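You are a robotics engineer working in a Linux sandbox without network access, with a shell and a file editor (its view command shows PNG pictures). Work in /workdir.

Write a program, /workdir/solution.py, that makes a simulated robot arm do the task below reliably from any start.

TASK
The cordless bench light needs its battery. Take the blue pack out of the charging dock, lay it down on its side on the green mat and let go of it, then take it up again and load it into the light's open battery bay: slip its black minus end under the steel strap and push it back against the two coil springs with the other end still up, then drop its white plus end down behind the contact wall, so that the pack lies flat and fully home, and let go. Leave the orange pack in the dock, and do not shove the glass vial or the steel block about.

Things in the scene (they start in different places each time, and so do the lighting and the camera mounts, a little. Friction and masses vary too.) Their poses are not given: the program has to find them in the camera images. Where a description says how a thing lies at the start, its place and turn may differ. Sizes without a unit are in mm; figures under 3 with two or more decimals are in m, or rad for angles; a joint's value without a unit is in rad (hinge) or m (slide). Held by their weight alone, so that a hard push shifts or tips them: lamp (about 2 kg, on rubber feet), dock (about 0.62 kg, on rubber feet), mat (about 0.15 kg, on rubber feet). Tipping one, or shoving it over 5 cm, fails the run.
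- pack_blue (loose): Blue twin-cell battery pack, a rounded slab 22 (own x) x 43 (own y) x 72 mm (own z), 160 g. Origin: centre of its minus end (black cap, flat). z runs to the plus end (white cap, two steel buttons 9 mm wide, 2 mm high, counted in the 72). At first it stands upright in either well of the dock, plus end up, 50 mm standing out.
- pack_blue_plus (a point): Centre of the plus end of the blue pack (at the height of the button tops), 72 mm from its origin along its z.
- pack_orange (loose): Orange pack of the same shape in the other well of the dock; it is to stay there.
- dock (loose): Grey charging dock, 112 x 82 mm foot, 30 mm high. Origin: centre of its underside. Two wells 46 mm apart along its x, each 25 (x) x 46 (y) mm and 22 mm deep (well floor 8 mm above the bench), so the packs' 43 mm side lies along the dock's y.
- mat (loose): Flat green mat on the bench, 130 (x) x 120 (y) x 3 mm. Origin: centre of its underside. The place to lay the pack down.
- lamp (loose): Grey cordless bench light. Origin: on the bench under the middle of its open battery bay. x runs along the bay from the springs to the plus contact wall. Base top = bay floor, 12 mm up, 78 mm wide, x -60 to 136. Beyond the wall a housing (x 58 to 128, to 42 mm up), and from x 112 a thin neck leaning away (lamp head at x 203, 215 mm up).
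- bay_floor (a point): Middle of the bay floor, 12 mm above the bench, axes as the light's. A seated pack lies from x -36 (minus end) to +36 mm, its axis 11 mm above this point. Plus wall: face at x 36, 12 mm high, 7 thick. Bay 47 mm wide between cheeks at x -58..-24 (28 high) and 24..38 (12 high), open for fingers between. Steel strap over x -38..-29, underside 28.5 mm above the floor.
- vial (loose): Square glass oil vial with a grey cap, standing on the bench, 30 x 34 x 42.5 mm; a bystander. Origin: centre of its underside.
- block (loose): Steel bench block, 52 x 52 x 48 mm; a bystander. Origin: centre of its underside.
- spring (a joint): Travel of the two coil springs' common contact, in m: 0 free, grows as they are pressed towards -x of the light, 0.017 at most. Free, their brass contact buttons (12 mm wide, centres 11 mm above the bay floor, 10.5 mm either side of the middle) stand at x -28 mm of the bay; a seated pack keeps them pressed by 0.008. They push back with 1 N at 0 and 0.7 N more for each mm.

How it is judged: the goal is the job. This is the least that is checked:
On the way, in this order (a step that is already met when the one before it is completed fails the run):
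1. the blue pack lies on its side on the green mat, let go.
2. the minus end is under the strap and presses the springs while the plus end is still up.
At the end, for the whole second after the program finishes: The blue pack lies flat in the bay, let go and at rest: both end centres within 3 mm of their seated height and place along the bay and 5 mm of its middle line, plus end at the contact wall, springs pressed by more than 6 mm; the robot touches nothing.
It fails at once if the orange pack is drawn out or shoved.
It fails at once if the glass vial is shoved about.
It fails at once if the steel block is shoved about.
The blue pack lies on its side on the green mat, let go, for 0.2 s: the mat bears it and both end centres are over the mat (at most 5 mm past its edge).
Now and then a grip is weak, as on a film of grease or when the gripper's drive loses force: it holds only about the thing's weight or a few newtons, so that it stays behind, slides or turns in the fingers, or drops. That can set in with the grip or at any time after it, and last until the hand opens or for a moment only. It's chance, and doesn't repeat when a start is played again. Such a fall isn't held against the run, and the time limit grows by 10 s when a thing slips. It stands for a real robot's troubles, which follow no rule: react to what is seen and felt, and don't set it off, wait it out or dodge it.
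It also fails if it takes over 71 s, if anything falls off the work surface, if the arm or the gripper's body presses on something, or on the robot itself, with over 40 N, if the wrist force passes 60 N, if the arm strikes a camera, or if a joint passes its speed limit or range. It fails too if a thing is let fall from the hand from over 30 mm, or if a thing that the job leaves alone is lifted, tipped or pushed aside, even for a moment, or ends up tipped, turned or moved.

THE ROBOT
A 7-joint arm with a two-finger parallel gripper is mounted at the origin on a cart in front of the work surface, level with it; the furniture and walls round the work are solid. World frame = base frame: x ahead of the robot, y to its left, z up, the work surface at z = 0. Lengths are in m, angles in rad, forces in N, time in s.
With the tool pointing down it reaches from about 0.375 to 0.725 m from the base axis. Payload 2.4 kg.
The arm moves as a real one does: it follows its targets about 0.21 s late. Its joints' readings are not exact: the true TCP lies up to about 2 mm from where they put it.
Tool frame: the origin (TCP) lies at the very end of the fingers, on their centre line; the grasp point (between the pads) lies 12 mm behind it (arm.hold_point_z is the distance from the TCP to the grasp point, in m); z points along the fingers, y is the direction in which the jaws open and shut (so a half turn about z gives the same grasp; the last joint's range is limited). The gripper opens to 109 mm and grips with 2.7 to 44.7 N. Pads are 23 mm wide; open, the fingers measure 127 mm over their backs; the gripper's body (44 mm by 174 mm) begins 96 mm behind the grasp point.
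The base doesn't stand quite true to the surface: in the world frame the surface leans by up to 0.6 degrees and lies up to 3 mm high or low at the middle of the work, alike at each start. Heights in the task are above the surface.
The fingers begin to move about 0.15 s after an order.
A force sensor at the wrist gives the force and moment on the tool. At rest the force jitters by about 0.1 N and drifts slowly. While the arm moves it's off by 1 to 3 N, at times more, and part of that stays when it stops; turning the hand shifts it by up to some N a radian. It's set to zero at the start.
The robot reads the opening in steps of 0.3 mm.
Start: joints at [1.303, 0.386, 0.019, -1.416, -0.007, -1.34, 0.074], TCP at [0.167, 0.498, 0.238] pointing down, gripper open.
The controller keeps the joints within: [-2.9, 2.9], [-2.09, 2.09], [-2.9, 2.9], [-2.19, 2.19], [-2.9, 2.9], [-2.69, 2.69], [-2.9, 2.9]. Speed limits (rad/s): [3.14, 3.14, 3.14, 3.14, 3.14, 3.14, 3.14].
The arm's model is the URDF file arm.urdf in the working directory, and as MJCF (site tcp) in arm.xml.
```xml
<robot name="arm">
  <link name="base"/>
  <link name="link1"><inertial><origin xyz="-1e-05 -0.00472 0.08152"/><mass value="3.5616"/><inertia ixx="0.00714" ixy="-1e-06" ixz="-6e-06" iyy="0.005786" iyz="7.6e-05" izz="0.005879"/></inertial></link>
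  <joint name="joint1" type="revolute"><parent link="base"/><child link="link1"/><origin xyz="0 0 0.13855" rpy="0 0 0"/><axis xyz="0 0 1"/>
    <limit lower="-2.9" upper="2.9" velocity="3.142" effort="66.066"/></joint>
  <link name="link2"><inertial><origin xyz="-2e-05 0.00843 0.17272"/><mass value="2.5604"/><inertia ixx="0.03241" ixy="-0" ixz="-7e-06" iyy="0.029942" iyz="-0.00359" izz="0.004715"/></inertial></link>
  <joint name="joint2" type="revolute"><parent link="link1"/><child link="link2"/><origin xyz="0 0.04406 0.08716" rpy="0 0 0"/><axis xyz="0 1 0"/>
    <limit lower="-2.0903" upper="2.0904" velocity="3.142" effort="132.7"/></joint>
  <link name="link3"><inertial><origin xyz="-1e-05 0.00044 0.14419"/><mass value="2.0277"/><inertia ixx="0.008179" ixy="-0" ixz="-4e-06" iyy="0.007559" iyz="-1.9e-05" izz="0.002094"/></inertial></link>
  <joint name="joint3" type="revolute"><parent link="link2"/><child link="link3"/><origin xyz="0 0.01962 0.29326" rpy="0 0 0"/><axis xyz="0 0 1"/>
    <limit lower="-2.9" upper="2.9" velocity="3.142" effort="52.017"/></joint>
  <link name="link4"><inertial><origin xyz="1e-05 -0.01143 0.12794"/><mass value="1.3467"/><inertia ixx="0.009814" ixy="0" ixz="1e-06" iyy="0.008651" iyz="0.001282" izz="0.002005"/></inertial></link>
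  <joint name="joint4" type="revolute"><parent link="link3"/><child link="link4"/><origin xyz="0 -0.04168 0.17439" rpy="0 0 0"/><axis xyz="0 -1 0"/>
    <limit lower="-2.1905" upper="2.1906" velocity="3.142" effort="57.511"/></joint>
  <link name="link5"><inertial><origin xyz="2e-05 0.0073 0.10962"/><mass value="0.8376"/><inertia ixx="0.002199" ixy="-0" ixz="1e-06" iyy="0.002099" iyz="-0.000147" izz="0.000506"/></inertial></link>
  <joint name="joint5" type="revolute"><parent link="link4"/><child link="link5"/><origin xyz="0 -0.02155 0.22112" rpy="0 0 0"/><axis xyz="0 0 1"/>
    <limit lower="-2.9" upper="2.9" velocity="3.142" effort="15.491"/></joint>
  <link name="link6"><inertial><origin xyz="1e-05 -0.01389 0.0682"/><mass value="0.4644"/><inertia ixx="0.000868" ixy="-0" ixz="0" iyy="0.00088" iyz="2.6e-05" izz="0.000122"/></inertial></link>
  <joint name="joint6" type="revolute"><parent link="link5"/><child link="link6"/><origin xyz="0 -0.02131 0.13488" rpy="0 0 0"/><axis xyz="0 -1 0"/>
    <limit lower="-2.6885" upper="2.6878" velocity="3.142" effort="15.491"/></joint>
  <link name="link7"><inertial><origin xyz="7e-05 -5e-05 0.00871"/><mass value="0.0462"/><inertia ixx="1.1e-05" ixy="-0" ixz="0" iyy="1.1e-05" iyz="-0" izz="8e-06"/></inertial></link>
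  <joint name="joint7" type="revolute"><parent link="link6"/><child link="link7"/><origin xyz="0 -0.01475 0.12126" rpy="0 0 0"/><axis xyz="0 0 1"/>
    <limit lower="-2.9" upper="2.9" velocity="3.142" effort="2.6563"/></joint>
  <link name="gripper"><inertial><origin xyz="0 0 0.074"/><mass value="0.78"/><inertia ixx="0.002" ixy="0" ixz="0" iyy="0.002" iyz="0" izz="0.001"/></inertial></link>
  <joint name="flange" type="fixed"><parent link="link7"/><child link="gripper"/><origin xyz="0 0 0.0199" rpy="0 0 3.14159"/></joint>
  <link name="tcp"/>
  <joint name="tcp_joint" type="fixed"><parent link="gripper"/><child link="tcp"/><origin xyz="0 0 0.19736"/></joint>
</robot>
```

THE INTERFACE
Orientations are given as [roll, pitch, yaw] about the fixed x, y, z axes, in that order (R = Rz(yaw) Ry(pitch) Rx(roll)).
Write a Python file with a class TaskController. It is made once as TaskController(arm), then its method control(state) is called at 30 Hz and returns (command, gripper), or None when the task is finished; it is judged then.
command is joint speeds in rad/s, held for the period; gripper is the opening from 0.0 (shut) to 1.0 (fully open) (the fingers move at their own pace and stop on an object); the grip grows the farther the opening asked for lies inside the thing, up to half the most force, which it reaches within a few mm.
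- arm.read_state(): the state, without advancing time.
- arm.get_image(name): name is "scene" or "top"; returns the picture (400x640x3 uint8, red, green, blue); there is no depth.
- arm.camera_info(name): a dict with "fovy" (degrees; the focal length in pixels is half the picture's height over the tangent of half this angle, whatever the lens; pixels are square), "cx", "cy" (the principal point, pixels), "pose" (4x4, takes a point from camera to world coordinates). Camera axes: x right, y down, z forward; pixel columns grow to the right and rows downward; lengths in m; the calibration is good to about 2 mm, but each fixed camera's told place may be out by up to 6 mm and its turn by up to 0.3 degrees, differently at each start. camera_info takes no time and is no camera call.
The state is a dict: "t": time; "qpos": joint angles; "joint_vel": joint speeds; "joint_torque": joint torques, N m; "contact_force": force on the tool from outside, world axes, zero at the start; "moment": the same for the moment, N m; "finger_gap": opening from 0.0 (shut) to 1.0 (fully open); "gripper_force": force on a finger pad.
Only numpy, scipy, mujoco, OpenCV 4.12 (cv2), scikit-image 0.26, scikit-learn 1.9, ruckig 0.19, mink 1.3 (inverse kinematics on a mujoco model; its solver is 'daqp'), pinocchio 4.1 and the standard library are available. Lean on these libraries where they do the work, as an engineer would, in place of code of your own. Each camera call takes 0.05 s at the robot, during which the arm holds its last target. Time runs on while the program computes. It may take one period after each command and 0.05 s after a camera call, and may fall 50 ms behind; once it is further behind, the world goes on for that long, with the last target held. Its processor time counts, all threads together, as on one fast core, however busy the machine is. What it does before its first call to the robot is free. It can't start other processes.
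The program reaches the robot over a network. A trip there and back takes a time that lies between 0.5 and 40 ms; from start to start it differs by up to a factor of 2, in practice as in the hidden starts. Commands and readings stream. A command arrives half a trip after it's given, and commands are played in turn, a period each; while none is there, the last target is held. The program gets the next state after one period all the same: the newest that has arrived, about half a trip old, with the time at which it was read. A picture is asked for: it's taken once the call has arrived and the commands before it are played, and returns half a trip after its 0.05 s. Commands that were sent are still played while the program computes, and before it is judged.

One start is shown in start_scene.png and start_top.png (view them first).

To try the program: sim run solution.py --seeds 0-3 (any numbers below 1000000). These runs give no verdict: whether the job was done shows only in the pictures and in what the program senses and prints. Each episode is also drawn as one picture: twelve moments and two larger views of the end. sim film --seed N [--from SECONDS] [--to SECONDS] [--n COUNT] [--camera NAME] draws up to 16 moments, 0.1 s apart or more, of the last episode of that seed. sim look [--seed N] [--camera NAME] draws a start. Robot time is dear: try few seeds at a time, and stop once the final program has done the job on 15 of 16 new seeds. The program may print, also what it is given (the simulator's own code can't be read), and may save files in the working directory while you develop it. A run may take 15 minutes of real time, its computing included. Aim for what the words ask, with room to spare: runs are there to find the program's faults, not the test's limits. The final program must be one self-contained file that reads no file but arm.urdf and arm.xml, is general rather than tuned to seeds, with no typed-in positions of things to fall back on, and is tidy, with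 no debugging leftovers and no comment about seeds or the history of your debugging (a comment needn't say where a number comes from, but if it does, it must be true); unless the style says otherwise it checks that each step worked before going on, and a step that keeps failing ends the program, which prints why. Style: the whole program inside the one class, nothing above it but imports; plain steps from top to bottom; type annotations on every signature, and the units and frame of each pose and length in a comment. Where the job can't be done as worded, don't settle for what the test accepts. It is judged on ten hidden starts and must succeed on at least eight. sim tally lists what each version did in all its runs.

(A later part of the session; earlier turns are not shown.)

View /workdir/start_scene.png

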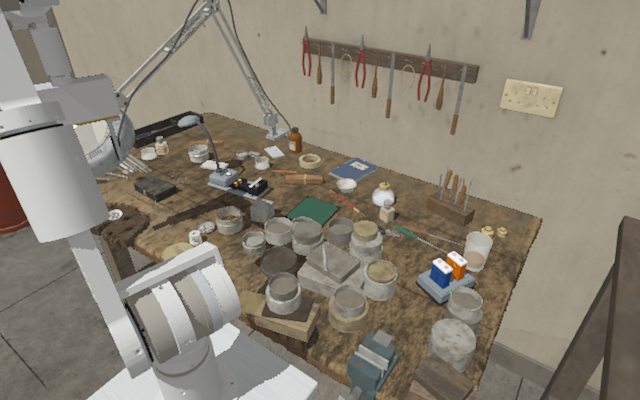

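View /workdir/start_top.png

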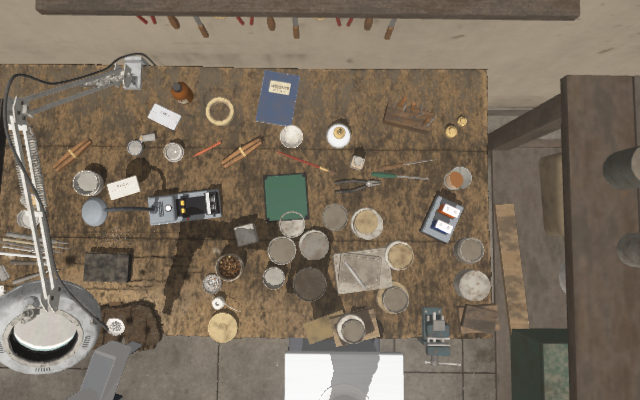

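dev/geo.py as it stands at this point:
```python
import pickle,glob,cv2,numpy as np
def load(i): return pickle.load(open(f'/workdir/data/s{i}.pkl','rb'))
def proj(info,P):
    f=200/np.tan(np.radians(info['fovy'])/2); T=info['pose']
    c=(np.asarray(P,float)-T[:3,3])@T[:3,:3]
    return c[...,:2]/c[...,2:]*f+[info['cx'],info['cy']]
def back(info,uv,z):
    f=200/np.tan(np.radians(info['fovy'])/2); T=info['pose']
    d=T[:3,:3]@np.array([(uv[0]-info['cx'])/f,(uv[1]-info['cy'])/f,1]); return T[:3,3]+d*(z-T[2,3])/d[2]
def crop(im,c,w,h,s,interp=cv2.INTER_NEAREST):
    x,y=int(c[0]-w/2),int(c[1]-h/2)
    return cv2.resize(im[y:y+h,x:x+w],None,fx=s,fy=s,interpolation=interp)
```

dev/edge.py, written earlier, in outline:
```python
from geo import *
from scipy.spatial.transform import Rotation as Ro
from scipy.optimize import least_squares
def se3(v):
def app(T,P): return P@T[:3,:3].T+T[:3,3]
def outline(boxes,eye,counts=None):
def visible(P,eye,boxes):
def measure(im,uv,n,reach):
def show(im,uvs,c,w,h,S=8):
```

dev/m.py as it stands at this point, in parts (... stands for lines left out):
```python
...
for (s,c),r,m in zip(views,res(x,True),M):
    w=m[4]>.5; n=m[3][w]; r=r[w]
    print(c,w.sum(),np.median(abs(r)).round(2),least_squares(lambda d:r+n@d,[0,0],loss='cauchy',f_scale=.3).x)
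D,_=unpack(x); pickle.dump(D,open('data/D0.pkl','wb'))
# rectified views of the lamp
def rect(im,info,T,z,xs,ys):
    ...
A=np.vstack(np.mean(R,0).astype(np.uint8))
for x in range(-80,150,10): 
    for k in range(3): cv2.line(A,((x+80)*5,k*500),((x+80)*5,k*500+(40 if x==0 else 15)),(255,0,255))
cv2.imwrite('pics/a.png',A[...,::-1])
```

```bash
cd /workdir; cat > solution.py <<'E'
from typing import Any, Callable, Generator, Optional

import cv2
import mink
import mujoco
import numpy as np
import ruckig
from scipy.optimize import least_squares
from scipy.spatial.transform import Rotation


class TaskController:
    """Takes the blue pack from the dock, lays it on the mat and loads it into the light.

    Lengths are in m, angles in rad, forces in N and times in s, unless marked otherwise.
    A pose is a 4x4 matrix from a thing's own frame to the world, unless marked otherwise.
    Steps that move the arm are generators that yield one joint target per period.
    """

    Steps = Generator[np.ndarray, None, Any]
    Placed = list[tuple[list, np.ndarray]]  # shapes, each with its pose

    PERIOD = 1 / 30
    TRIES = 5
    CAMERAS = ("top", "scene")
    UP = np.array([0.0, 0.0, 1.0])  # world
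    FULL_GAP = 0.109  # between the pads
    JOINT_RANGE = np.array([2.9, 2.09, 2.9, 2.19, 2.9, 2.69, 2.9])
    CLEAR_HEIGHT = 0.10  # world z of the TCP that clears the things on the bench
    MAX_LEAN = np.radians(56)  # of the hand from upright, with its body clear of those things

    # A shape is a list of boxes in the thing's own frame, in mm:
    # (x from, x to, y from, y to, z from, z to, radius of the edges along z, colour).
    PACK = [(-11, 11, -21.5, 21.5, 0, 6, 4, "black"),
            (-11, 11, -21.5, 21.5, 6, 63, 4, "blue"),
            (-11, 11, -21.5, 21.5, 63, 70, 4, "white")]
    PACK_SIZE = np.array([0.022, 0.043, 0.072])  # pack frame
    PACK_CENTRE = np.array([0.0, 0.0, 0.036])  # pack frame
    DOCK = [(-54, 54, -39, 39, 0, 30, 0, "grey")]  # its +x points to the blue pack's well
    WELL = np.array([0.023, 0.0, 0.008])  # dock frame, floor of the blue pack's well
    DOCKED_BLUE = [(12, 34, -21.5, 21.5, 30, 71, 4, "blue"),
                   (12, 34, -21.5, 21.5, 71, 78, 4, "white")]
    DOCKED_ORANGE = [(-34, -12, -21.5, 21.5, 30, 71, 4, "orange"),
                     (-34, -12, -21.5, 21.5, 71, 78, 4, "white")]
    MAT = [(-61.5, 61.5, -56.5, 56.5, 2, 3, 0, "green")]  # the green inside its dark border
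    LAMP = [(-60, 136, -38.5, 38.5, 5, 12, 3, "grey"),  # base
            (-24, 24, -23.5, 23.5, 12, 12.2, 0, "black"),  # bay floor
            (-38, -29, -29, 29, 40.5, 42, 0, "white"),  # strap
            (35.7, 43.3, 3.5, 17.5, 24, 24.5, 0, "brass"),  # plus contacts
            (35.7, 43.3, -17.5, -3.5, 24, 24.5, 0, "brass")]
    LAMP_WALLS = [(-58, -24, 23.5, 29.5, 12, 40, 0, "black"),
                  (-58, -24, -29.5, -23.5, 12, 40, 0, "black"),
                  (-58, -53, -29.5, 29.5, 12, 40, 0, "black"),
                  (24, 38, 23.5, 29.5, 12, 24, 0, "black"),
                  (24, 38, -29.5, -23.5, 12, 24, 0, "black"),
                  (36, 43, -29.5, 29.5, 12, 24, 0, "black"),
                  (58, 128, -35, 35, 12, 42, 0, "grey")]
    BAY_FLOOR = 0.012  # lamp frame z
    LINKS = {"link2": (75, 293), "link3": (60, 200), "link4": (60, 221),
             "link5": (45, 160), "link6": (30, 141)}  # half width and length in mm

    def __init__(self, arm: Any) -> None:
        self.model = mujoco.MjModel.from_xml_path("arm.xml")
        self.config = mink.Configuration(self.model)
        self.tool_task = mink.FrameTask("tcp", "site", position_cost=1.0, orientation_cost=0.3)
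        self.elbow_task = mink.PostureTask(self.model, cost=[0, 0, 3e-3, 0, 1e-3, 0, 0])
        self.arm = arm
        self.state = arm.read_state()
        self.joints = np.array(self.state["qpos"])  # where the joints are wanted
        self.trim = np.zeros(7)  # added to that, so that their readings get there
        self.sent = self.joints.copy()  # the sum of all commands so far
        self.gap = self.FULL_GAP  # the opening asked for
        self.lookout = self._tool(self.joints)  # TCP pose that hides nothing from the cameras
        self.info = {name: arm.camera_info(name) for name in self.CAMERAS}
        self.camera = {name: np.array(self.info[name]["pose"]) for name in self.CAMERAS}
        self.hand_edges = {name: [] for name in self.CAMERAS}
        self.dock = self.mat = self.lamp = self.pack = np.eye(4)  # poses, set by the survey
        self.held = np.eye(4)  # pose of the gripped pack in the tool frame
        self.lamp_view = {}  # the latest view with the whole light in it
        self.steps = self._job()

    def control(self, state: dict) -> Optional[tuple[np.ndarray, float]]:
        self.state = state
        try:
            self.joints = next(self.steps)
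        except StopIteration:
            return None
        except RuntimeError as reason:
            print(f"Stopped: {reason}.")
            return None
        speeds = (self.joints + self.trim - self.sent) / self.PERIOD
        speeds /= max(1.0, np.abs(speeds).max() / 2.8)
        self.sent = self.sent + speeds * self.PERIOD
        return speeds, self.gap / self.FULL_GAP

    # ------------------------------------------------------------------ the job

    def _job(self) -> Steps:
        yield from self._survey()
        yield from self._lay_on_mat()
        for _ in range(self.TRIES):
            if not self._can_load():
                yield from self._lay_on_mat()
            if (yield from self._pick(self._loading_grasps(), self._plan_hover)):
                yield from self._load()
            yield from self._find_pack()
            if self._is_seated():
                print("The pack is seated in the bay.")
                return
        raise RuntimeError("the pack would not go home in the bay")

    def _survey(self) -> Steps:
        """Shows the hand to the cameras to correct their poses, and finds the things."""
        first = self._look()
        blue = self._spots(first, "scene", "blue", 0.06, 15)  # world
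        if not blue:
            raise RuntimeError("the blue pack is not to be seen")
        beside_dock = blue[0] + [0.03, 0.14, 0.06]  # world
        show = self._hand_pose(beside_dock, self._unit([-0.2, -0.3, 1.0]), [0.0, 1.0, 0.0])
        self.gap = 0.07
        yield from self._move(min(self._either_way(show), key=self._joint_travel),
                              via=[*(self.lookout[:2, 3] + beside_dock[:2]) / 2, 0.25], speed=0.6)
        self.lamp_view = yield from self._stop_and_look()
        self._find_dock(first)
        self._find_mat(first)
        self._find_lamp(first)

    def _lay_on_mat(self) -> Steps:
        """Leaves the pack lying flat on the mat, let go."""
        for _ in range(self.TRIES):
            grasps = self._flat_grasps() if self._is_flat() else self._standing_grasps()
            if (yield from self._pick(grasps, self._plan_set_down)):
                yield from self._set_down()
            yield from self._find_pack()
            if self._is_on_mat():
                return
        raise RuntimeError("the pack would not lie on the mat")

    def _pick(self, grasps: list[np.ndarray], plan_next: Callable) -> Steps:
        """Grips and lifts the pack with the best of the grasps (TCP poses); True if it came."""
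        grasp = self._choose_grasp(grasps, plan_next)
        width = self._width(grasp[:3, 1])
        in_bay = self._is_in_bay()
        self.gap = width + 0.026
        yield from self._travel(self._shifted(grasp, 0.04 * self.UP))

        # A look at the hand here takes out the errors of the cameras and of the arm.
        held = np.linalg.inv(grasp) @ self.pack
        yield from self._stop_and_look()
        self.pack = self._fit(self.pack_view, self.PACK, self.pack, self.pack_slack,
                              self._fixtures(), (1.5, 1.0))
        grasp = self.pack @ np.linalg.inv(held)
        if (yield from self._move(grasp, speed=0.06, limit=6.0)):
            print("The fingers met something on the way to the pack.")
            yield from self._move(self._shifted(self._tool(self.joints), 0.05 * self.UP))
            return False
        yield from self._settle()

        yield from self._set_gap(width - 0.014, 0.05)
        self.held = np.linalg.inv(self._tool(self.state["qpos"])) @ self.pack
        self.held[1, 3] -= self._apply(self.held, self.PACK_CENTRE)[1]
        if not self._is_holding():
            print("The fingers missed the pack.")
            yield from self._let_go(self.UP)
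            return False

        if in_bay:
            yield from self._back_out_of_bay()
        stuck = yield from self._move(self._shifted(self._tool(self.joints), 0.045 * self.UP),
                                      speed=0.08, limit=7.0)
        yield from self._wait(0.15)
        if stuck or not self._is_holding():
            print("The pack did not come along.")
            if stuck:
                yield from self._move(grasp, speed=0.04, limit=5.0)
            yield from self._let_go(self.UP)
            return False
        return True

    def _set_down(self) -> Steps:
        """Carries the pack to the mat, lowers it until the mat bears it, and lets go."""
        rest = self._plan_set_down(self.held)
        yield from self._travel(self._shifted(rest, 0.075 * self.UP), speed=0.35)
        for _ in range(3):
            view = yield from self._stop_and_look()
            if not self._is_holding():
                print("The pack dropped on the way to the mat.")
                return
            if not self._has_slipped(view):
                break
            rest = self._plan_set_down(self.held)
            yield from self._move(self._shifted(rest, 0.03 * self.UP), speed=0.1)
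        if not (yield from self._move(self._shifted(rest, 0.006 * self.UP), speed=0.1, limit=4.0)):
            yield from self._wait(0.25)
            yield from self._move(self._shifted(rest, -0.006 * self.UP), speed=0.01, limit=1.5)
        yield from self._let_go(-rest[:3, 2])

    def _load(self) -> Steps:
        """Carries the pack to the light, hooks it under the strap, lowers it and lets go."""
        yield from self._travel(self._plan_hover(self.held), speed=0.3)
        view = yield from self._stop_and_look()
        if not self._is_holding():
            print("The pack dropped on the way to the light.")
            return
        if self._has_slipped(view):
            yield from self._set_down()
            return
        self._refit_lamp(self.lamp_view)

        # Feel for the floor with the minus end, in front of the cheeks.
        yield from self._move(self._in_bay(-0.014, 0.005, 18), speed=0.08, limit=4.0)
        yield from self._settle()
        if not (yield from self._move(self._in_bay(-0.014, -0.004, 18), speed=0.005, limit=1.2)):
            print("The bay floor was not felt.")
            yield from self._let_go(self.UP)
            return
        self.lamp = self._shifted(self.lamp, self._bay_place()[1] * self.UP)
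        yield from self._move(self._in_bay(-0.014, 0.0015, 18))
        yield from self._move(self._in_bay(-0.017, 0.0015, 15), speed=0.02)
        yield from self._settle()

        # Under the strap and back against the springs, with the plus end up.
        free = self._force()
        yield from self._move(self._in_bay(-0.038, 0.0015, 12.5), speed=0.012, limit=14.0)
        yield from self._wait(0.3)
        push = (self._force() - free) @ self.lamp[:3, 0]
        print("push", push, self._bay_place())

        # Plus end down behind the wall, then forward until the wall takes the springs' push.
        yield from self._move(self._in_bay(-0.0385, 0.0015, 0), speed=0.012, limit=8.0)
        yield from self._wait(0.3)
        yield from self._move(self._in_bay(-0.0385, -0.002, 0), speed=0.005, limit=4.0)
        yield from self._move(self._in_bay(-0.036, self._bay_place()[1], 0), speed=0.01)
        yield from self._let_go(self.UP)

    def _back_out_of_bay(self) -> Steps:
        """Draws a gripped pack out from under the strap, plus end first."""
        x, z, tilt = self._bay_place()
        if x < -0.02:
            yield from self._move(self._in_bay(x, z + 0.001, max(tilt, 13)), speed=0.02)
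            yield from self._move(self._in_bay(-0.014, z + 0.002, max(tilt, 18)), speed=0.03)

    def _let_go(self, way_out: np.ndarray) -> Steps:
        """Opens the fingers and withdraws them along way_out (world unit vector)."""
        yield from self._wait(0.15)
        yield from self._set_gap(self._held_width() + 0.024, 0.08)
        yield from self._move(self._shifted(self._tool(self.joints), 0.09 * way_out), speed=0.2)

    # ------------------------------------------------------------------ grasps and places

    def _standing_grasps(self) -> list[np.ndarray]:
        """TCP poses at the top of a standing pack, leaning so that it can be laid flat."""
        axes = self.pack[:3, :3].T
        tall = 1 + np.argmax(np.abs(axes[1:, 2]))
        up = axes[tall] * np.sign(axes[tall, 2])
        top = self._apply(self.pack, self.PACK_CENTRE) + up * self.PACK_SIZE[tall] / 2  # world
        outward = axes[0] * np.sign(axes[0] @ top)
        return [self._hand_pose(top + 0.0015 * side - 0.0185 * up,
                                np.cos(lean) * up + np.sin(lean) * side, axes[3 - tall])
                for side in (outward, -outward) for lean in np.radians([35, 32, 29])]

    def _flat_grasps(self) -> list[np.ndarray]:
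        """TCP poses across a lying pack; in the bay, in the gap between the cheeks."""
        along = 0.004  # pack z of the grasp point, from the centre
        if self._is_in_bay():
            centre = self._apply(np.linalg.inv(self.lamp) @ self.pack, self.PACK_CENTRE)  # lamp
            along = np.clip(along, -0.005 - centre[0], 0.009 - centre[0])
        up = self.pack[:3, 0] * np.sign(self.pack[2, 0])
        back = np.cos(np.radians(17)) * up + np.sin(np.radians(17)) * self.pack[:3, 2]
        point = self._apply(self.pack, self.PACK_CENTRE + [0, 0, along]) + 0.0065 * up  # world
        return [self._hand_pose(point - self.arm.hold_point_z * back, back, self.pack[:3, 1])]

    def _loading_grasps(self) -> list[np.ndarray]:
        """Those of the flat grasps that leave the fingers room in the bay while loading."""
        def along(grasp: np.ndarray) -> float:  # pack z of the grasp point
            return self._apply(np.linalg.inv(self.pack) @ grasp, [0, 0, -self.arm.hold_point_z])[2]
        return [grasp for grasp in self._flat_grasps() if 0.035 < along(grasp) < 0.045]

    def _choose_grasp(self, grasps: list[np.ndarray], plan_next: Callable) -> np.ndarray:
        """The first grasp with which the arm reaches the pack and the next place too."""
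        for grasp in grasps:
            options = []
            for pose in self._either_way(grasp):
                onward = plan_next(np.linalg.inv(pose) @ self.pack)
                path = [pose, self._shifted(pose, 0.047 * self.UP), onward]
                joints = [None if stop is None else self._reach(stop) for stop in path]
                if all(q is not None for q in joints):
                    options.append((np.abs(joints[2] - joints[0]).max(), pose))
            if options:
                return min(options, key=lambda option: option[0])[1]
        raise RuntimeError("the pack is out of reach")

    def _plan_set_down(self, held: np.ndarray) -> Optional[np.ndarray]:
        """TCP pose at which the held pack rests on the mat: flat if the hand can lean so far."""
        leans = np.arctan2(held[0, :3] * -np.sign(held[2, :3]), np.abs(held[2, :3]))
        standing = 1 + np.argmin(np.abs(held[1, 1:3]))
        lean = leans[0] if abs(leans[0]) < self.MAX_LEAN + np.radians(12) else leans[standing]
        lean = np.clip(lean, -self.MAX_LEAN, self.MAX_LEAN)

        # A hand that leans far leans away from the light.
        away = np.arctan2(*(self.mat - self.lamp)[[1, 0], 3]) + (np.pi if lean < 0 else 0)
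        turns = np.radians([0, -20, 20] if abs(lean) > np.radians(40) else range(0, 360, 30))
        poses = []
        for turn in turns:
            pose = np.eye(4)
            pose[:3, :3] = Rotation.from_euler("YZ"[::-1], [away + turn, np.pi + lean]).as_matrix()
            pack = pose @ held
            below_centre = np.abs(pack[2, :3]) @ self.PACK_SIZE / 2
            pose[:3, 3] = (self.mat[:3, 3] + (0.003 + below_centre) * self.UP
                           - self._apply(pack, self.PACK_CENTRE))
            pose[2, 3] = max(pose[2, 3], self.mat[2, 3] + 0.003 + 0.0115 * abs(np.sin(lean)))
            if all(self._reach(self._shifted(pose, z * self.UP)) is not None for z in (0, 0.08)):
                poses.append(pose)
        if len(turns) > 3:
            poses.sort(key=self._joint_travel)
        return poses[0] if poses else None

    def _plan_hover(self, held: np.ndarray) -> np.ndarray:
        """TCP pose that holds the pack above the bay."""
        return self._in_bay(-0.014, 0.04, 18, held)

    def _in_bay(self, x: float, z: float, tilt: float,
                held: Optional[np.ndarray] = None) -> np.ndarray:
        """TCP pose that puts the lower edge of the minus end at lamp x, z above the bay floor,
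        with the plus end up by tilt degrees."""
        held = self.held if held is None else held
        cos, sin = np.cos(np.radians(tilt)), np.sin(np.radians(tilt))
        up, along = np.array([-sin, 0, cos]), np.array([cos, 0, sin])  # lamp frame
        face = up * -np.sign(held[2, 0])
        pack = np.eye(4)  # lamp frame
        pack[:3, :3] = np.column_stack([face, np.cross(along, face), along])
        pack[:3, 3] = [x, 0, self.BAY_FLOOR + z] + 0.011 * up
        return self.lamp @ pack @ np.linalg.inv(held)

    def _bay_place(self) -> tuple[float, float, float]:
        """The x, z and tilt of _in_bay at which the joint readings put the held pack."""
        pack = np.linalg.inv(self.lamp) @ self._tool(self.state["qpos"]) @ self.held  # lamp frame
        edge = self._apply(pack, [-0.011 * np.sign(pack[2, 0]), 0, 0])
        return edge[0], edge[2] - self.BAY_FLOOR, np.degrees(np.arcsin(pack[2, 2]))

    # ------------------------------------------------------------------ checks

    def _ends(self, frame: np.ndarray) -> np.ndarray:
        """The centres of the pack's minus and plus end in the frame with the given pose."""
        return self._apply(np.linalg.inv(frame) @ self.pack, [[0, 0, 0], 2 * self.PACK_CENTRE])

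    def _is_flat(self) -> bool:
        return abs(self.pack[2, 0]) > 0.75

    def _is_on_mat(self) -> bool:
        ends = self._ends(self.mat)
        return self._is_flat() and np.all(np.abs(ends - [0, 0, 0.014]) < [0.062, 0.057, 0.008])

    def _is_in_bay(self) -> bool:
        minus, plus = self._ends(self.lamp)
        return (self._is_flat() and plus[0] - minus[0] > 0.06
                and -0.045 < minus[0] < 0 and abs(minus[1]) < 0.012 and minus[2] < 0.035)

    def _can_load(self) -> bool:
        return self._is_flat() and bool(self._loading_grasps())

    def _is_seated(self) -> bool:
        seated = [[-0.036, 0, 0.023], [0.036, 0, 0.023]]  # lamp frame
        print("ends", (self._ends(self.lamp) - seated).round(4) * 1e3)
        return self._is_flat() and np.all(np.abs(self._ends(self.lamp) - seated) < 0.004)

    def _width(self, direction: np.ndarray) -> float:
        """The pack's size along the one of its axes that is nearest to a world direction."""
        return self.PACK_SIZE[np.argmax(np.abs(direction @ self.pack[:3, :3]))]

    def _held_width(self) -> float:
        return self.PACK_SIZE[np.argmax(np.abs(self.held[1, :3]))]

    def _is_holding(self) -> bool:
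        return abs(self.state["finger_gap"] * self.FULL_GAP - self._held_width()) < 0.006

    def _has_slipped(self, view: dict) -> bool:
        """Whether the pack is seen to have moved in the fingers; if so, notes where it is now."""
        tool, expected = view["tool"], view["tool"] @ self.held
        turned = [tool @ self._pose([0, 0, -0.012], [0, angle, 0]) @ self._pose([0, 0, 0.012])
                  @ self.held for angle in np.radians(np.arange(-120, 121, 8))]
        slides = self._grid(0.024, 0.003)[:, :2] @ tool[:3, [0, 2]].T  # world
        seen, _ = self._search(view, self.PACK, turned, slides, [])
        jaw = np.abs(self.held[1, :3]) > 0.7
        slack = np.r_[np.where(jaw, 0.0005, 0.005), np.where(jaw, 0.15, 0.01)]
        seen = self._fit(view, self.PACK, seen, slack, [], (2.0, 1.5, 1.0))
        ends = [[0, 0, 0], 2 * self.PACK_CENTRE]  # pack frame
        moved = np.linalg.norm(self._apply(seen, ends) - self._apply(expected, ends), axis=1).max()
        print("moved", moved, (self._apply(seen, ends) - self._apply(expected, ends)).round(4) * 1e3)
        if moved < 0.005:
            return False
        print(f"The pack has slipped in the fingers by {moved * 1e3:.0f} mm.")
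        self.held = np.linalg.inv(tool) @ seen
        return True

    # ------------------------------------------------------------------ finding things

    def _find_dock(self, view: dict) -> None:
        packs = self.DOCKED_BLUE + self.DOCKED_ORANGE
        middle = self._spots(view, "scene", "blue", 0.06, 15)[0]  # world
        poses = self._turned_about(np.array([0.023, 0, 0.06]), middle, np.eye(3), 10)
        dock, share = self._search(view, packs, poses, self._grid(0.024, 0.003), [])
        if share < 0.4:
            raise RuntimeError("the dock with its two packs was not found")
        slack = np.array([0.01, 0.01, 0.003, 0.004, 0.004, 0.15])
        self.dock = self._fit(view, packs, dock, slack, [(self.DOCK, dock)], (2.5, 1.5, 1.0))
        self.pack = self.dock @ self._pose(self.WELL)
        self.pack_view, self.pack_slack = view, np.array([0.003] * 3 + [0.002, 0.002, 0.005])

    def _find_mat(self, view: dict) -> None:
        spots = self._spots(view, "top", "green", 0.003, 600)
        if not spots:
            raise RuntimeError("the mat was not found")
        poses = self._turned_about(np.array([0, 0, 0.003]), spots[0], np.eye(3), 6)[:30]
        mat, _ = self._search(view, self.MAT, poses, self._grid(0.006, 0.003), [])
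        slack = np.array([0.01, 0.01, 0.003, 0.004, 0.004, 0.15])
        self.mat = self._fit(view, self.MAT, mat, slack, [], (2.5, 1.5))

    def _find_lamp(self, view: dict) -> None:
        contact = np.array([0.0395, 0.0105, 0.024])  # lamp frame
        poses = [pose for spot in self._spots(view, "top", "brass", contact[2], 5)[:12]
                 for pose in self._turned_about(contact, spot, np.eye(3), 10)]
        if not poses:
            raise RuntimeError("the light was not found")
        lamp, _ = self._search(view, self.LAMP[1:], poses, np.zeros((1, 3)), [], ("top",))
        poses = [lamp @ self._pose([0, 0, 0], [0, 0, turn]) for turn in np.arange(-8, 9) * 0.025]
        self.lamp, share = self._search(view, self.LAMP[1:], poses, self._grid(0.012, 0.0015), [],
                                        ("top",))
        if share < 0.5:
            raise RuntimeError("the light was not found")
        self._refit_lamp(view)

    def _refit_lamp(self, view: dict) -> None:
        slack = np.array([0.01, 0.01, 0.003, 0.004, 0.004, 0.1])
        upright = self._pose(self.lamp[:3, 3], [0, 0, np.arctan2(*self.lamp[[1, 0], 0])])
        others = [(self.LAMP_WALLS, upright)]
        lamp = self._fit(view, self.LAMP, upright, slack, others, (2.0, 1.5, 1.0))
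        self.lamp = self._pose(lamp[:3, 3], [0, 0, np.arctan2(*lamp[[1, 0], 0])])

    def _find_pack(self) -> Steps:
        """Looks for the loose pack from here, and if it isn't plain to see, from the lookout."""
        view = yield from self._stop_and_look()
        if self._locate_pack(view, 0.75):
            return
        self.gap = 0.07
        yield from self._travel(min(self._either_way(self.lookout), key=self._joint_travel), 0.6)
        yield from self._wait(0.4)
        if not self._locate_pack(self._look(), 0.3):
            raise RuntimeError("the blue pack is not to be seen")

    def _locate_pack(self, view: dict, least_share: float) -> bool:
        """Sets the pack's pose, if at least that share of it is seen in the right colours."""
        spots = [(name, height) for name, area in (("top", 100), ("scene", 15))
                 for height in (0.0, 0.016) if self._spots(view, name, "blue", 0.0, area)][:2]
        rests = Rotation.from_euler("xy", [[0, 90], [90, 0], [0, 0], [180, 0]], True).as_matrix()
        poses = [self.dock @ self._pose(self.WELL)]
        for name, height in spots:
            for rest in rests:
                z = self.mat[2, 3] + height + np.abs(rest[2]) @ self.PACK_SIZE / 2
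                spot = self._spots(view, name, "blue", z, 15)[0]
                poses += self._turned_about(self.PACK_CENTRE, spot, rest, 20)
        others = self._fixtures()
        pack, _ = self._search(view, self.PACK, poses, self._grid(0.015, 0.005), others)
        for step in (0.16, 0.08):
            turns = step * np.vstack([self._grid(1, 1) + [0, 0, z] for z in (0, -1, 1)])
            poses = [pack @ self._pose(self.PACK_CENTRE, turn) @ self._pose(-self.PACK_CENTRE)
                     for turn in turns]
            shifts = np.vstack([self._grid(0.004, 0.002) + [0, 0, z] for z in (0, -0.003, 0.003)])
            pack, share = self._search(view, self.PACK, poses, shifts, others)
        print("share", share)
        if share < least_share:
            return False
        self.pack = self._fit(view, self.PACK, pack, np.array([0.005] * 3 + [0.1] * 3), others,
                              (2.0, 1.5, 1.0))
        self.pack_view, self.pack_slack = view, np.array([0.003] * 3 + [0.002] * 3)

        # Away from the light, a pack that looks nearly level is level.
        axis = np.argmax(np.abs(self.pack[2, :3]))
        up = self.pack[:3, axis] * np.sign(self.pack[2, axis])
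        if up[2] > np.cos(np.radians(9)) and np.linalg.norm(self._ends(self.lamp).mean(0)) > 0.07:
            centre = self._apply(self.pack, self.PACK_CENTRE)
            self.pack = self._pose(centre, np.cross(up, self.UP)) @ self._pose(-centre) @ self.pack
        return True

    def _fixtures(self) -> Placed:
        """The things that can hide part of the pack."""
        return [(self.DOCK + self.DOCKED_ORANGE, self.dock),
                (self.LAMP_WALLS + self.LAMP[2:3], self.lamp)]

    # ------------------------------------------------------------------ cameras

    def _look(self) -> dict:
        """A view: both pictures, and where the robot's parts are in them."""
        view = {name: self.arm.get_image(name).astype(np.float32) for name in self.CAMERAS}
        state = self.arm.read_state()
        view["tool"] = self._tool(state["qpos"])
        view["links"] = [([(-half, half, -half, half, -half, length, 0, "grey")],
                          self.config.get_transform_frame_to_world(link, "body").as_matrix())
                         for link, (half, length) in self.LINKS.items()]
        inner = state["finger_gap"] * self.FULL_GAP * 500  # mm, tool frame
        view["hand"] = [(-22.3, 22.3, -86.8, 86.8, -198, -116, 0, "grey"),
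                        (-12.5, 12.5, inner + 3, inner + 10, -96, 0, 0, "grey"),
                        (-12.5, 12.5, -inner - 10, -inner - 3, -96, 0, 0, "grey")]
        return view

    def _stop_and_look(self) -> Steps:
        """Takes a view at rest, and corrects the cameras' poses by the hand's outline in it."""
        yield from self._wait(0.45)
        view = self._look()
        for name in self.CAMERAS:
            self._correct_camera(name, view)
        return view

    def _correct_camera(self, name: str, view: dict) -> None:
        told, earlier = np.array(self.info[name]["pose"]), self.hand_edges[name]
        slack = np.array([0.004] * 3 + [0.003] * 3)
        for reach in (2.0, 1.2) if earlier else (8.0, 2.0, 1.5, 1.2):  # pixels
            points, *rest = self._edges(view, name, view["hand"], view["tool"], view["links"], reach)
            latest = (self._apply(view["tool"], points), *rest)

            def misfit(change: np.ndarray) -> np.ndarray:
                camera = told @ self._pose(change[:3], change[3:])
                return np.concatenate([weight * self._misfit(name, camera, np.eye(4), edges)
                                       for weight, edges in [(1.0, latest)]
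                                       + [(0.5, edges) for edges in earlier]])
            change = self._least_squares(misfit, slack)
            self.camera[name] = told @ self._pose(change[:3], change[3:])
        earlier.append(latest)

    def _project(self, name: str, camera: np.ndarray, points: np.ndarray) -> np.ndarray:
        """Pixels (column, row) of world points, for the named camera at the given pose."""
        info = self.info[name]
        local = (points - camera[:3, 3]) @ camera[:3, :3]
        focal = 200 / np.tan(np.radians(info["fovy"]) / 2)
        return local[..., :2] * (focal / local[..., 2:]) + [info["cx"], info["cy"]]

    def _colour(self, view: dict, name: str, colour: str) -> np.ndarray:
        """How well each pixel of a picture has the colour, from 0 to 1."""
        if (name, colour) not in view:
            r, g, b = cv2.split(view[name])
            high, low = np.maximum(np.maximum(r, g), b), np.minimum(np.minimum(r, g), b)
            rules = {
                "blue": lambda: np.minimum(((b - r) / (b + 15) - 0.33) * 5, (b - g) / 12),
                "orange": lambda: np.minimum((r - b) / (r + 15) - 0.5, 0.62 - g / (r + 1)) * 10,
                "green": lambda: np.minimum((g - r) / (g + 15) - 0.08, (g - b) / (g + 15)) * 14,
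                "brass": lambda: np.minimum((r - b - 90) / 40, (g / (r + 1) - 0.6) * 12),
                "white": lambda: np.minimum((low - 90) / 120, (low / (high + 1) - 0.7) * 8),
                "black": lambda: np.minimum((130 - high) / 50, (24 - high + low) / 10)}
            view[name, colour] = np.clip(rules[colour](), 0, 1)
        return view[name, colour]

    def _spots(self, view: dict, name: str, colour: str, z: float,
               least_area: int) -> list[np.ndarray]:
        """World points at height z behind the patches of a colour, the largest patch first."""
        mask = (self._colour(view, name, colour) > 0.8).astype(np.uint8)
        _, _, stats, centres = cv2.connectedComponentsWithStats(mask)
        info, camera = self.info[name], self.camera[name]
        focal = 200 / np.tan(np.radians(info["fovy"]) / 2)
        spots = []
        for i in 1 + np.argsort(-stats[1:, cv2.CC_STAT_AREA]):
            ray = camera[:3, :3] @ [*(centres[i] - [info["cx"], info["cy"]]), focal]
            spot = camera[:3, 3] + ray * (z - camera[2, 3]) / ray[2]
            in_reach = spot[0] > 0.2 and 0.3 < np.hypot(*spot[:2]) < 0.76
            if stats[i, cv2.CC_STAT_AREA] >= least_area and in_reach:
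                spots.append(spot)
        return spots

    def _search(self, view: dict, shape: list, poses: list[np.ndarray], shifts: np.ndarray,
                others: Placed, cameras: tuple = CAMERAS) -> tuple[np.ndarray, float]:
        """Of all poses with all shifts (world), the one at which the shape's colours match best,
        and the share of its visible surface that matches."""
        points, normals, colours = self._surface(shape)
        names, colours = np.unique(colours, return_inverse=True)
        maps = {name: np.stack([self._colour(view, name, colour) for colour in names])
                for name in cameras}
        others = others + [(view["hand"], view["tool"])]
        best = (-np.inf, poses[0], 0.0)
        for pose in poses:
            matched, total = np.zeros(len(shifts)), 1e-9
            for name in cameras:
                eye = self.camera[name][:3, 3]
                area = normals @ self._unit((eye - pose[:3, 3]) @ pose[:3, :3])
                shown = np.flatnonzero(area > 0.05)
                world = self._apply(pose, points[shown])
                free = self._unhidden(world, eye, others + [(shape, pose)])
                shown, world = shown[free], world[free]
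                pixels = self._project(name, self.camera[name], world + shifts[:, None])
                pixels = np.clip(pixels + 0.5, 0, [639, 399]).astype(int)
                matched += maps[name][colours[shown], pixels[..., 1], pixels[..., 0]] @ area[shown]
                total += area[shown].sum()
            i = np.argmax(matched)
            if matched[i] - 0.5 * total > best[0]:
                best = (matched[i] - 0.5 * total, self._shifted(pose, shifts[i]), matched[i] / total)
        return best[1:]

    def _fit(self, view: dict, shape: list, guess: np.ndarray, slack: np.ndarray,
             others: Placed, reaches: tuple) -> np.ndarray:
        """The pose near the guess at which the shape's outline lies on the pictures' edges.
        slack is how far the guess may be off along and about the shape's own axes."""
        middle = self._surface(shape)[0].mean(axis=0)  # shape's frame
        others = others + view["links"] + [(view["hand"], view["tool"])]

        def changed(change: np.ndarray) -> np.ndarray:
            return guess @ self._pose(middle + change[:3], change[3:]) @ self._pose(-middle)
        pose = guess
        for reach in reaches:
            edges = {name: self._edges(view, name, shape, pose, others, reach)
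                     for name in self.CAMERAS}
            pose = changed(self._least_squares(lambda change: np.concatenate(
                [self._misfit(name, self.camera[name], changed(change), edges[name])
                 for name in self.CAMERAS]), slack))
        return pose

    def _edges(self, view: dict, name: str, shape: list, pose: np.ndarray, others: Placed,
               reach: float) -> tuple:
        """Points of the shape's outline (own frame), and for each the pixel of the picture's
        edge within reach (pixels), the edge's normal and a weight."""
        camera = self.camera[name]
        points, tangents = self._outline(shape, self._apply(np.linalg.inv(pose), camera[:3, 3]))
        world = self._apply(pose, points)
        pixels = self._project(name, camera, world)
        along = self._project(name, camera, self._apply(pose, points + 0.001 * tangents)) - pixels
        length = np.linalg.norm(along, axis=1)
        normals = along[:, ::-1] * [1, -1] / length[:, None]
        shown = (self._unhidden(world, camera[:3, 3], others + [(shape, pose)])
                 & np.all((pixels > 4) & (pixels < [635, 395]), axis=1))

        def contrast(at: np.ndarray) -> np.ndarray:  # across the outline, at pixels (point, n, 2)
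            sides = [(at + side * normals[:, None]).astype(np.float32) for side in (-0.5, 0.5)]
            low, high = (cv2.remap(view[name], side, None, cv2.INTER_CUBIC) for side in sides)
            return np.linalg.norm(high - low, axis=2)
        if reach > 4:  # so far off, the outline is first slid into place as a whole
            slides = self._grid(reach, 1.0)[:, :2]
            scores = shown @ np.minimum(contrast(pixels[:, None] + slides), 70)
            pixels, reach = pixels + slides[np.argmax(scores)], 1.5
        steps = np.arange(-reach - 0.75, reach + 0.76, 0.25)
        profile = contrast(pixels[:, None] + steps[:, None] * normals[:, None])
        before, here, after = profile[:, :-2], profile[:, 1:-1], profile[:, 2:]
        peaks = here * (here >= before) * (here > after)
        best = np.arange(len(points)), np.argmax(peaks * np.exp(-(steps[1:-1] / reach) ** 2 / 2), 1)
        between = (before - after)[best] / (2 * (before - 2 * here + after)[best] - 1e-3)
        found = pixels + (steps[1:-1][best[1]] + 0.25 * np.clip(between, -1, 1))[:, None] * normals
        weights = shown * np.clip((peaks[best] - 15) / 40, 0, 1) * np.sqrt(length / length.max())
        return points, found, normals, weights

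    def _misfit(self, name: str, camera: np.ndarray, pose: np.ndarray, edges: tuple) -> np.ndarray:
        """Pixels from the outline to its edges, flattened off so that stray edges count little."""
        points, found, normals, weights = edges
        off = np.sum((self._project(name, camera, self._apply(pose, points)) - found) * normals, 1)
        return weights * np.sign(off) * 0.5 * np.sqrt(np.log1p((off / 0.5) ** 2))

    @staticmethod
    def _least_squares(misfit: Callable, slack: np.ndarray) -> np.ndarray:
        """The six changes that make the misfit least, each held near zero by its slack."""
        return slack * least_squares(lambda x: np.r_[misfit(x * slack), 0.7 * x], np.zeros(6),
                                     method="lm", ftol=1e-4, max_nfev=100).x

    # ------------------------------------------------------------------ shapes

    @staticmethod
    def _bounds(shape: list) -> np.ndarray:
        """The boxes' limits by box, axis and side, in the shape's frame."""
        return np.array([box[:6] for box in shape]).reshape(-1, 3, 2) / 1000

    def _surface(self, shape: list) -> tuple[np.ndarray, np.ndarray, np.ndarray]:
        """Evenly spread points on the boxes' faces (own frame), their normals and colours."""
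        points, normals, colours = [], [], []
        for box, bounds in zip(shape, self._bounds(shape)):
            counts = np.maximum(1, np.round(np.ptp(bounds, axis=1) / 0.006)).astype(int)
            ticks = [low + (np.arange(n) + 0.5) * (high - low) / n
                     for (low, high), n in zip(bounds, counts)]
            for axis, side in np.ndindex(3, 2):
                face = np.meshgrid(*ticks[:axis], [bounds[axis, side]], *ticks[axis + 1:])
                face = np.stack(face, axis=-1).reshape(-1, 3)
                points.append(face)
                normals += [np.eye(3)[axis] * (2 * side - 1)] * len(face)
                colours += [box[7]] * len(face)
        return np.vstack(points), np.array(normals), np.array(colours)

    def _outline(self, shape: list, eye: np.ndarray) -> tuple[np.ndarray, np.ndarray]:
        """Points and directions along the boxes' outlines as seen from eye, all in own frame."""
        points, tangents = [], []
        for box, bounds in zip(shape, self._bounds(shape)):
            for axis, first, second in np.ndindex(3, 2, 2):
                across = [(axis + 1) % 3, (axis + 2) % 3]
                outward = 2 * np.array([first, second]) - 1
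                corner = bounds[across, [first, second]]
                sight = eye[across] - corner
                if np.prod(sight * outward) > 0:
                    continue
                radius = box[6] / 1000
                span = np.ptp(bounds[axis]) - max(0.002, 0 if axis == 2 else 2 * radius)
                if axis == 2:
                    corner = corner + radius * outward * (self._unit(np.abs(sight[::-1])) - 1)
                count = max(0, int(span / 0.0025))
                edge = np.empty((count, 3))
                edge[:, across] = corner
                edge[:, axis] = bounds[axis].mean() + (np.arange(count) - (count - 1) / 2) * 0.0025
                points.append(edge)
                tangents += [np.eye(3)[axis]] * count
        return np.vstack(points), np.array(tangents)

    def _unhidden(self, points: np.ndarray, eye: np.ndarray, others: Placed) -> np.ndarray:
        """Which world points have a free line to the eye (world)."""
        free = np.ones(len(points), bool)
        for shape, pose in others:
            bounds = self._bounds(shape)
            rounding = np.array([[0.3 * box[6], 0.3 * box[6], 0] for box in shape])
            bounds += (rounding[..., None] + 0.05) * [0.001, -0.001]
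            start = ((points - pose[:3, 3]) @ pose[:3, :3]).T
            way = ((eye - points) @ pose[:3, :3]).T + 1e-12
            low, high = ((bounds[..., side, None] - start) / way for side in (0, 1))
            enter, leave = np.minimum(low, high).max(axis=1), np.maximum(low, high).min(axis=1)
            free &= ~np.any(leave > np.maximum(enter, 0), axis=0)
        return free

    # ------------------------------------------------------------------ motion

    def _travel(self, goal: np.ndarray, speed: float = 0.4) -> Steps:
        """Takes the TCP to a pose in an arch over the things on the bench."""
        start = self._tool(self.joints)[:3, 3]
        arch = max(self.CLEAR_HEIGHT + 0.02, start[2], goal[2, 3]) + 0.02  # world z
        if np.linalg.norm(goal[:2, 3] - start[:2]) < 0.02 and self._joint_travel(goal) < 0.5:
            arch = (start[2] + goal[2, 3]) / 2
        yield from self._move(goal, speed, via=[[*start[:2], arch], [*goal[:2, 3], arch]])

    def _move(self, goal: np.ndarray, speed: float = 0.1, limit: float = np.inf,
              via: Any = ()) -> Steps:
        """Takes the TCP to a pose, on a straight line or on a curve drawn towards the via points
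        (world). If the force changes by more than limit it stops there and returns True."""
        first, last = self.joints, self._reach(goal)
        if last is None:
            raise RuntimeError("the arm cannot reach where it has to go")
        start = self._tool(first)
        corners = np.vstack([start[:3, 3], np.reshape(via, (-1, 3)), goal[:3, 3]])
        turn = Rotation.from_matrix(start[:3, :3].T @ goal[:3, :3]).magnitude()
        length = max(np.linalg.norm(np.diff(corners, axis=0), axis=1).sum(), 0.04 * turn, 1e-4)
        swing = np.abs(last - first).max() + 1e-4

        request, timing = ruckig.InputParameter(1), ruckig.Trajectory(1)
        request.target_position = [1.0]
        request.max_velocity = [min(speed / length, 2.3 / swing)]
        request.max_acceleration = [min(1.0 / length, 6.0 / swing)]
        request.max_jerk = [8 * request.max_acceleration[0]]
        ruckig.Ruckig(1).calculate(request, timing)

        unloaded = self._force()
        for tick in range(1, int(timing.duration / self.PERIOD) + 2):
            share = timing.at_time(min(tick * self.PERIOD, timing.duration))[0][0]
            blend, curve = first + share * (last - first), corners
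            while len(curve) > 1:
                curve = curve[:-1] + share * np.diff(curve, axis=0)
            pose = self._tool(blend)
            pose[:3, 3] = curve[0]
            yield self._solve(pose, blend, blend, 4)
            if np.linalg.norm(self._force() - unloaded) > limit:
                yield self.state["qpos"]
                return True
        return False

    def _set_gap(self, gap: float, speed: float) -> Steps:
        """Moves the fingers to an opening, and waits until they have stopped."""
        for self.gap in np.linspace(self.gap, gap, int(abs(gap - self.gap) / speed * 30) + 2):
            yield self.joints
        yield from self._wait(0.3)

    def _settle(self) -> Steps:
        """With the hand touching nothing, waits for the arm and trims what it falls short by."""
        yield from self._wait(0.45)
        self.trim = self.trim + self.joints - self.state["qpos"]
        yield from self._wait(0.25)

    def _wait(self, time: float) -> Steps:
        for _ in range(round(time / self.PERIOD)):
            yield self.joints

    def _force(self) -> np.ndarray:
        """The force on the tool, world axes."""
        return np.array(self.state["contact_force"])

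    def _tool(self, joints: np.ndarray) -> np.ndarray:
        """The TCP's pose."""
        self.config.update(joints)
        return self.config.get_transform_frame_to_world("tcp", "site").as_matrix()

    def _solve(self, pose: np.ndarray, seed: np.ndarray, posture: np.ndarray,
               rounds: int) -> np.ndarray:
        """Joint angles near the seed for a TCP pose, with the elbow drawn towards a posture."""
        self.config.update(seed)
        self.tool_task.set_target(mink.SE3.from_matrix(pose))
        self.elbow_task.set_target(posture)
        for _ in range(rounds):
            step = mink.solve_ik(self.config, [self.tool_task, self.elbow_task], 1.0, "daqp",
                                 damping=1e-5, limits=[])
            self.config.integrate_inplace(step, min(1.0, 0.4 / (np.abs(step).max() + 1e-9)))
        return self.config.q.copy()

    def _reach(self, pose: np.ndarray) -> Optional[np.ndarray]:
        """Elbow-up joint angles for a TCP pose, or None if there are none with room to spare."""
        wrist = self._apply(pose, [0, 0, -0.34])  # world
        seed = np.array([np.arctan2(wrist[1], wrist[0]), 0.7, 0, -1.3, 0, -1.14, 0])
        spin = self._tool(seed)[:3, :3].T @ pose[:3, :3]
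        seed[6] = np.arctan2(spin[1, 0] - spin[0, 1], spin[0, 0] + spin[1, 1])
        joints = self._solve(pose, seed, np.zeros(7), 25)
        joints[6] = (joints[6] + np.pi) % (2 * np.pi) - np.pi
        reached = np.abs(self._tool(joints) - pose).max() < 0.001
        roomy = np.all(np.abs(joints) < self.JOINT_RANGE - 0.04) and joints[3] < -0.2
        return joints if reached and roomy else None

    def _joint_travel(self, pose: np.ndarray) -> float:
        """The farthest that any joint has to turn to bring the TCP to a pose."""
        joints = self._reach(pose)
        return np.inf if joints is None else np.abs(joints - self.joints).max()

    # ------------------------------------------------------------------ geometry

    def _hand_pose(self, tip: np.ndarray, back: np.ndarray, jaw: Any) -> np.ndarray:
        """TCP pose at tip, with the wrist towards back and the jaws along jaw (all world)."""
        side = self._unit(np.cross(jaw, -back))
        pose = self._pose(tip)
        pose[:3, :3] = np.column_stack([side, np.cross(-back, side), -back])
        return pose

    def _either_way(self, pose: np.ndarray) -> list[np.ndarray]:
        """A TCP pose, and the same with the fingers swapped."""
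        return [pose, pose @ self._pose([0, 0, 0], [0, 0, np.pi])]

    def _turned_about(self, own: np.ndarray, world: np.ndarray, rest: np.ndarray,
                      step: float) -> list[np.ndarray]:
        """Poses with a point of the own frame on a world point, turned from the rest
        orientation about the vertical in steps (degrees)."""
        resting = self._pose(-rest @ own)
        resting[:3, :3] = rest
        return [self._pose(world, yaw * self.UP) @ resting
                for yaw in np.radians(np.arange(0, 360, step))]

    @staticmethod
    def _pose(position: Any, turn: Any = (0, 0, 0)) -> np.ndarray:
        """The pose with a position and a rotation vector."""
        pose = np.eye(4)
        pose[:3, :3], pose[:3, 3] = cv2.Rodrigues(np.array(turn, float))[0], position
        return pose

    def _shifted(self, pose: np.ndarray, shift: np.ndarray) -> np.ndarray:
        """The pose moved by a world vector."""
        return self._pose(shift) @ pose

    @staticmethod
    def _apply(pose: np.ndarray, points: Any) -> np.ndarray:
        return np.asarray(points) @ pose[:3, :3].T + pose[:3, 3]

    @staticmethod
    def _unit(vector: Any) -> np.ndarray:
        return np.asarray(vector) / np.linalg.norm(vector)

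    @staticmethod
    def _grid(half: float, step: float) -> np.ndarray:
        """Points (x, y, 0) on a square grid about zero."""
        ticks = np.arange(-half, half + step / 2, step)
        return np.array([(x, y, 0.0) for x in ticks for y in ticks])
E
cat > dev/t1.py <<'E'
import sys,time; sys.path.insert(0,'/workdir')
from geo import *
from edge import show
from solution import TaskController as TC
np.set_printoptions(precision=1,suppress=True,linewidth=160)
class Arm:
    hold_point_z=.0115
    def __init__(s,d): s.d=d
    def read_state(s): return s.d['state']
    def camera_info(s,c): return s.d[c+'_info']
    def get_image(s,c): return s.d[c][0]
def ov(c,v,shape,pose,others,w=100,h=60,S=4):
    o=[]
    for n in c.CAMERAS:
        p,f,_,wt=c._edges(v,n,shape,pose,others,1.0); uv=c._project(n,c.camera[n],c._apply(pose,p))
        o.append(show(v[n].astype(np.uint8),uv[wt>0],uv.mean(0),w,h,S))
    return np.hstack(o)
def fmt(T): return T[:3,3]*1e3, np.degrees([np.arctan2(T[1,0],T[0,0])])
if __name__=='__main__':
  rows=[]
  for i in range(8):
    c=TC(Arm(load(i))); v=c._look()
    if i==0:
        for n,D in pickle.load(open('data/D0.pkl','rb')).items(): c.camera[n]=c.camera[n]@D
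    ts=[time.time()]
    for f in (c._find_dock,c._find_mat,c._find_lamp): f(v); ts.append(time.time())
    print(i,fmt(c.dock),fmt(c.mat),fmt(c.lamp),np.diff(ts)*1e3)
    g=c._choose_grasp(c._standing_grasps(),c._plan_set_down); print('   lean',np.degrees(np.arccos(-g[2,2])).round(),c._reach(g),c._reach(c._plan_set_down(np.linalg.inv(g)@c.pack)))
    rows.append(np.hstack([ov(c,v,c.DOCKED_BLUE+c.DOCKED_ORANGE,c.dock,[(c.DOCK,c.dock)],60),ov(c,v,c.MAT,c.mat,[],60),ov(c,v,c.LAMP,c.lamp,[(c.LAMP_WALLS,c.lamp)])]))
  cv2.imwrite('pics/a.png',np.vstack(rows)[...,::-1])
E
OMP_NUM_THREADS=1 python dev/t1.py
```

View /workdir/pics/a.png

```text
Traceback (most recent call last):
  File "/workdir/dev/t1.py", line 26, in <module>
    for f in (c._find_dock,c._find_mat,c._find_lamp): f(v); ts.append(time.time())
                                                      ~^^^
  File "/workdir/solution.py", line 400, in _find_dock
    middle = self._spots(view, "scene", "blue", 0.06, 15)[0]  # world
             ~~~~~~~~~~~~~~~~~~~~~~~~~~~~~~~~~~~~~~~~~~~~^^^
IndexError: list index out of range
```

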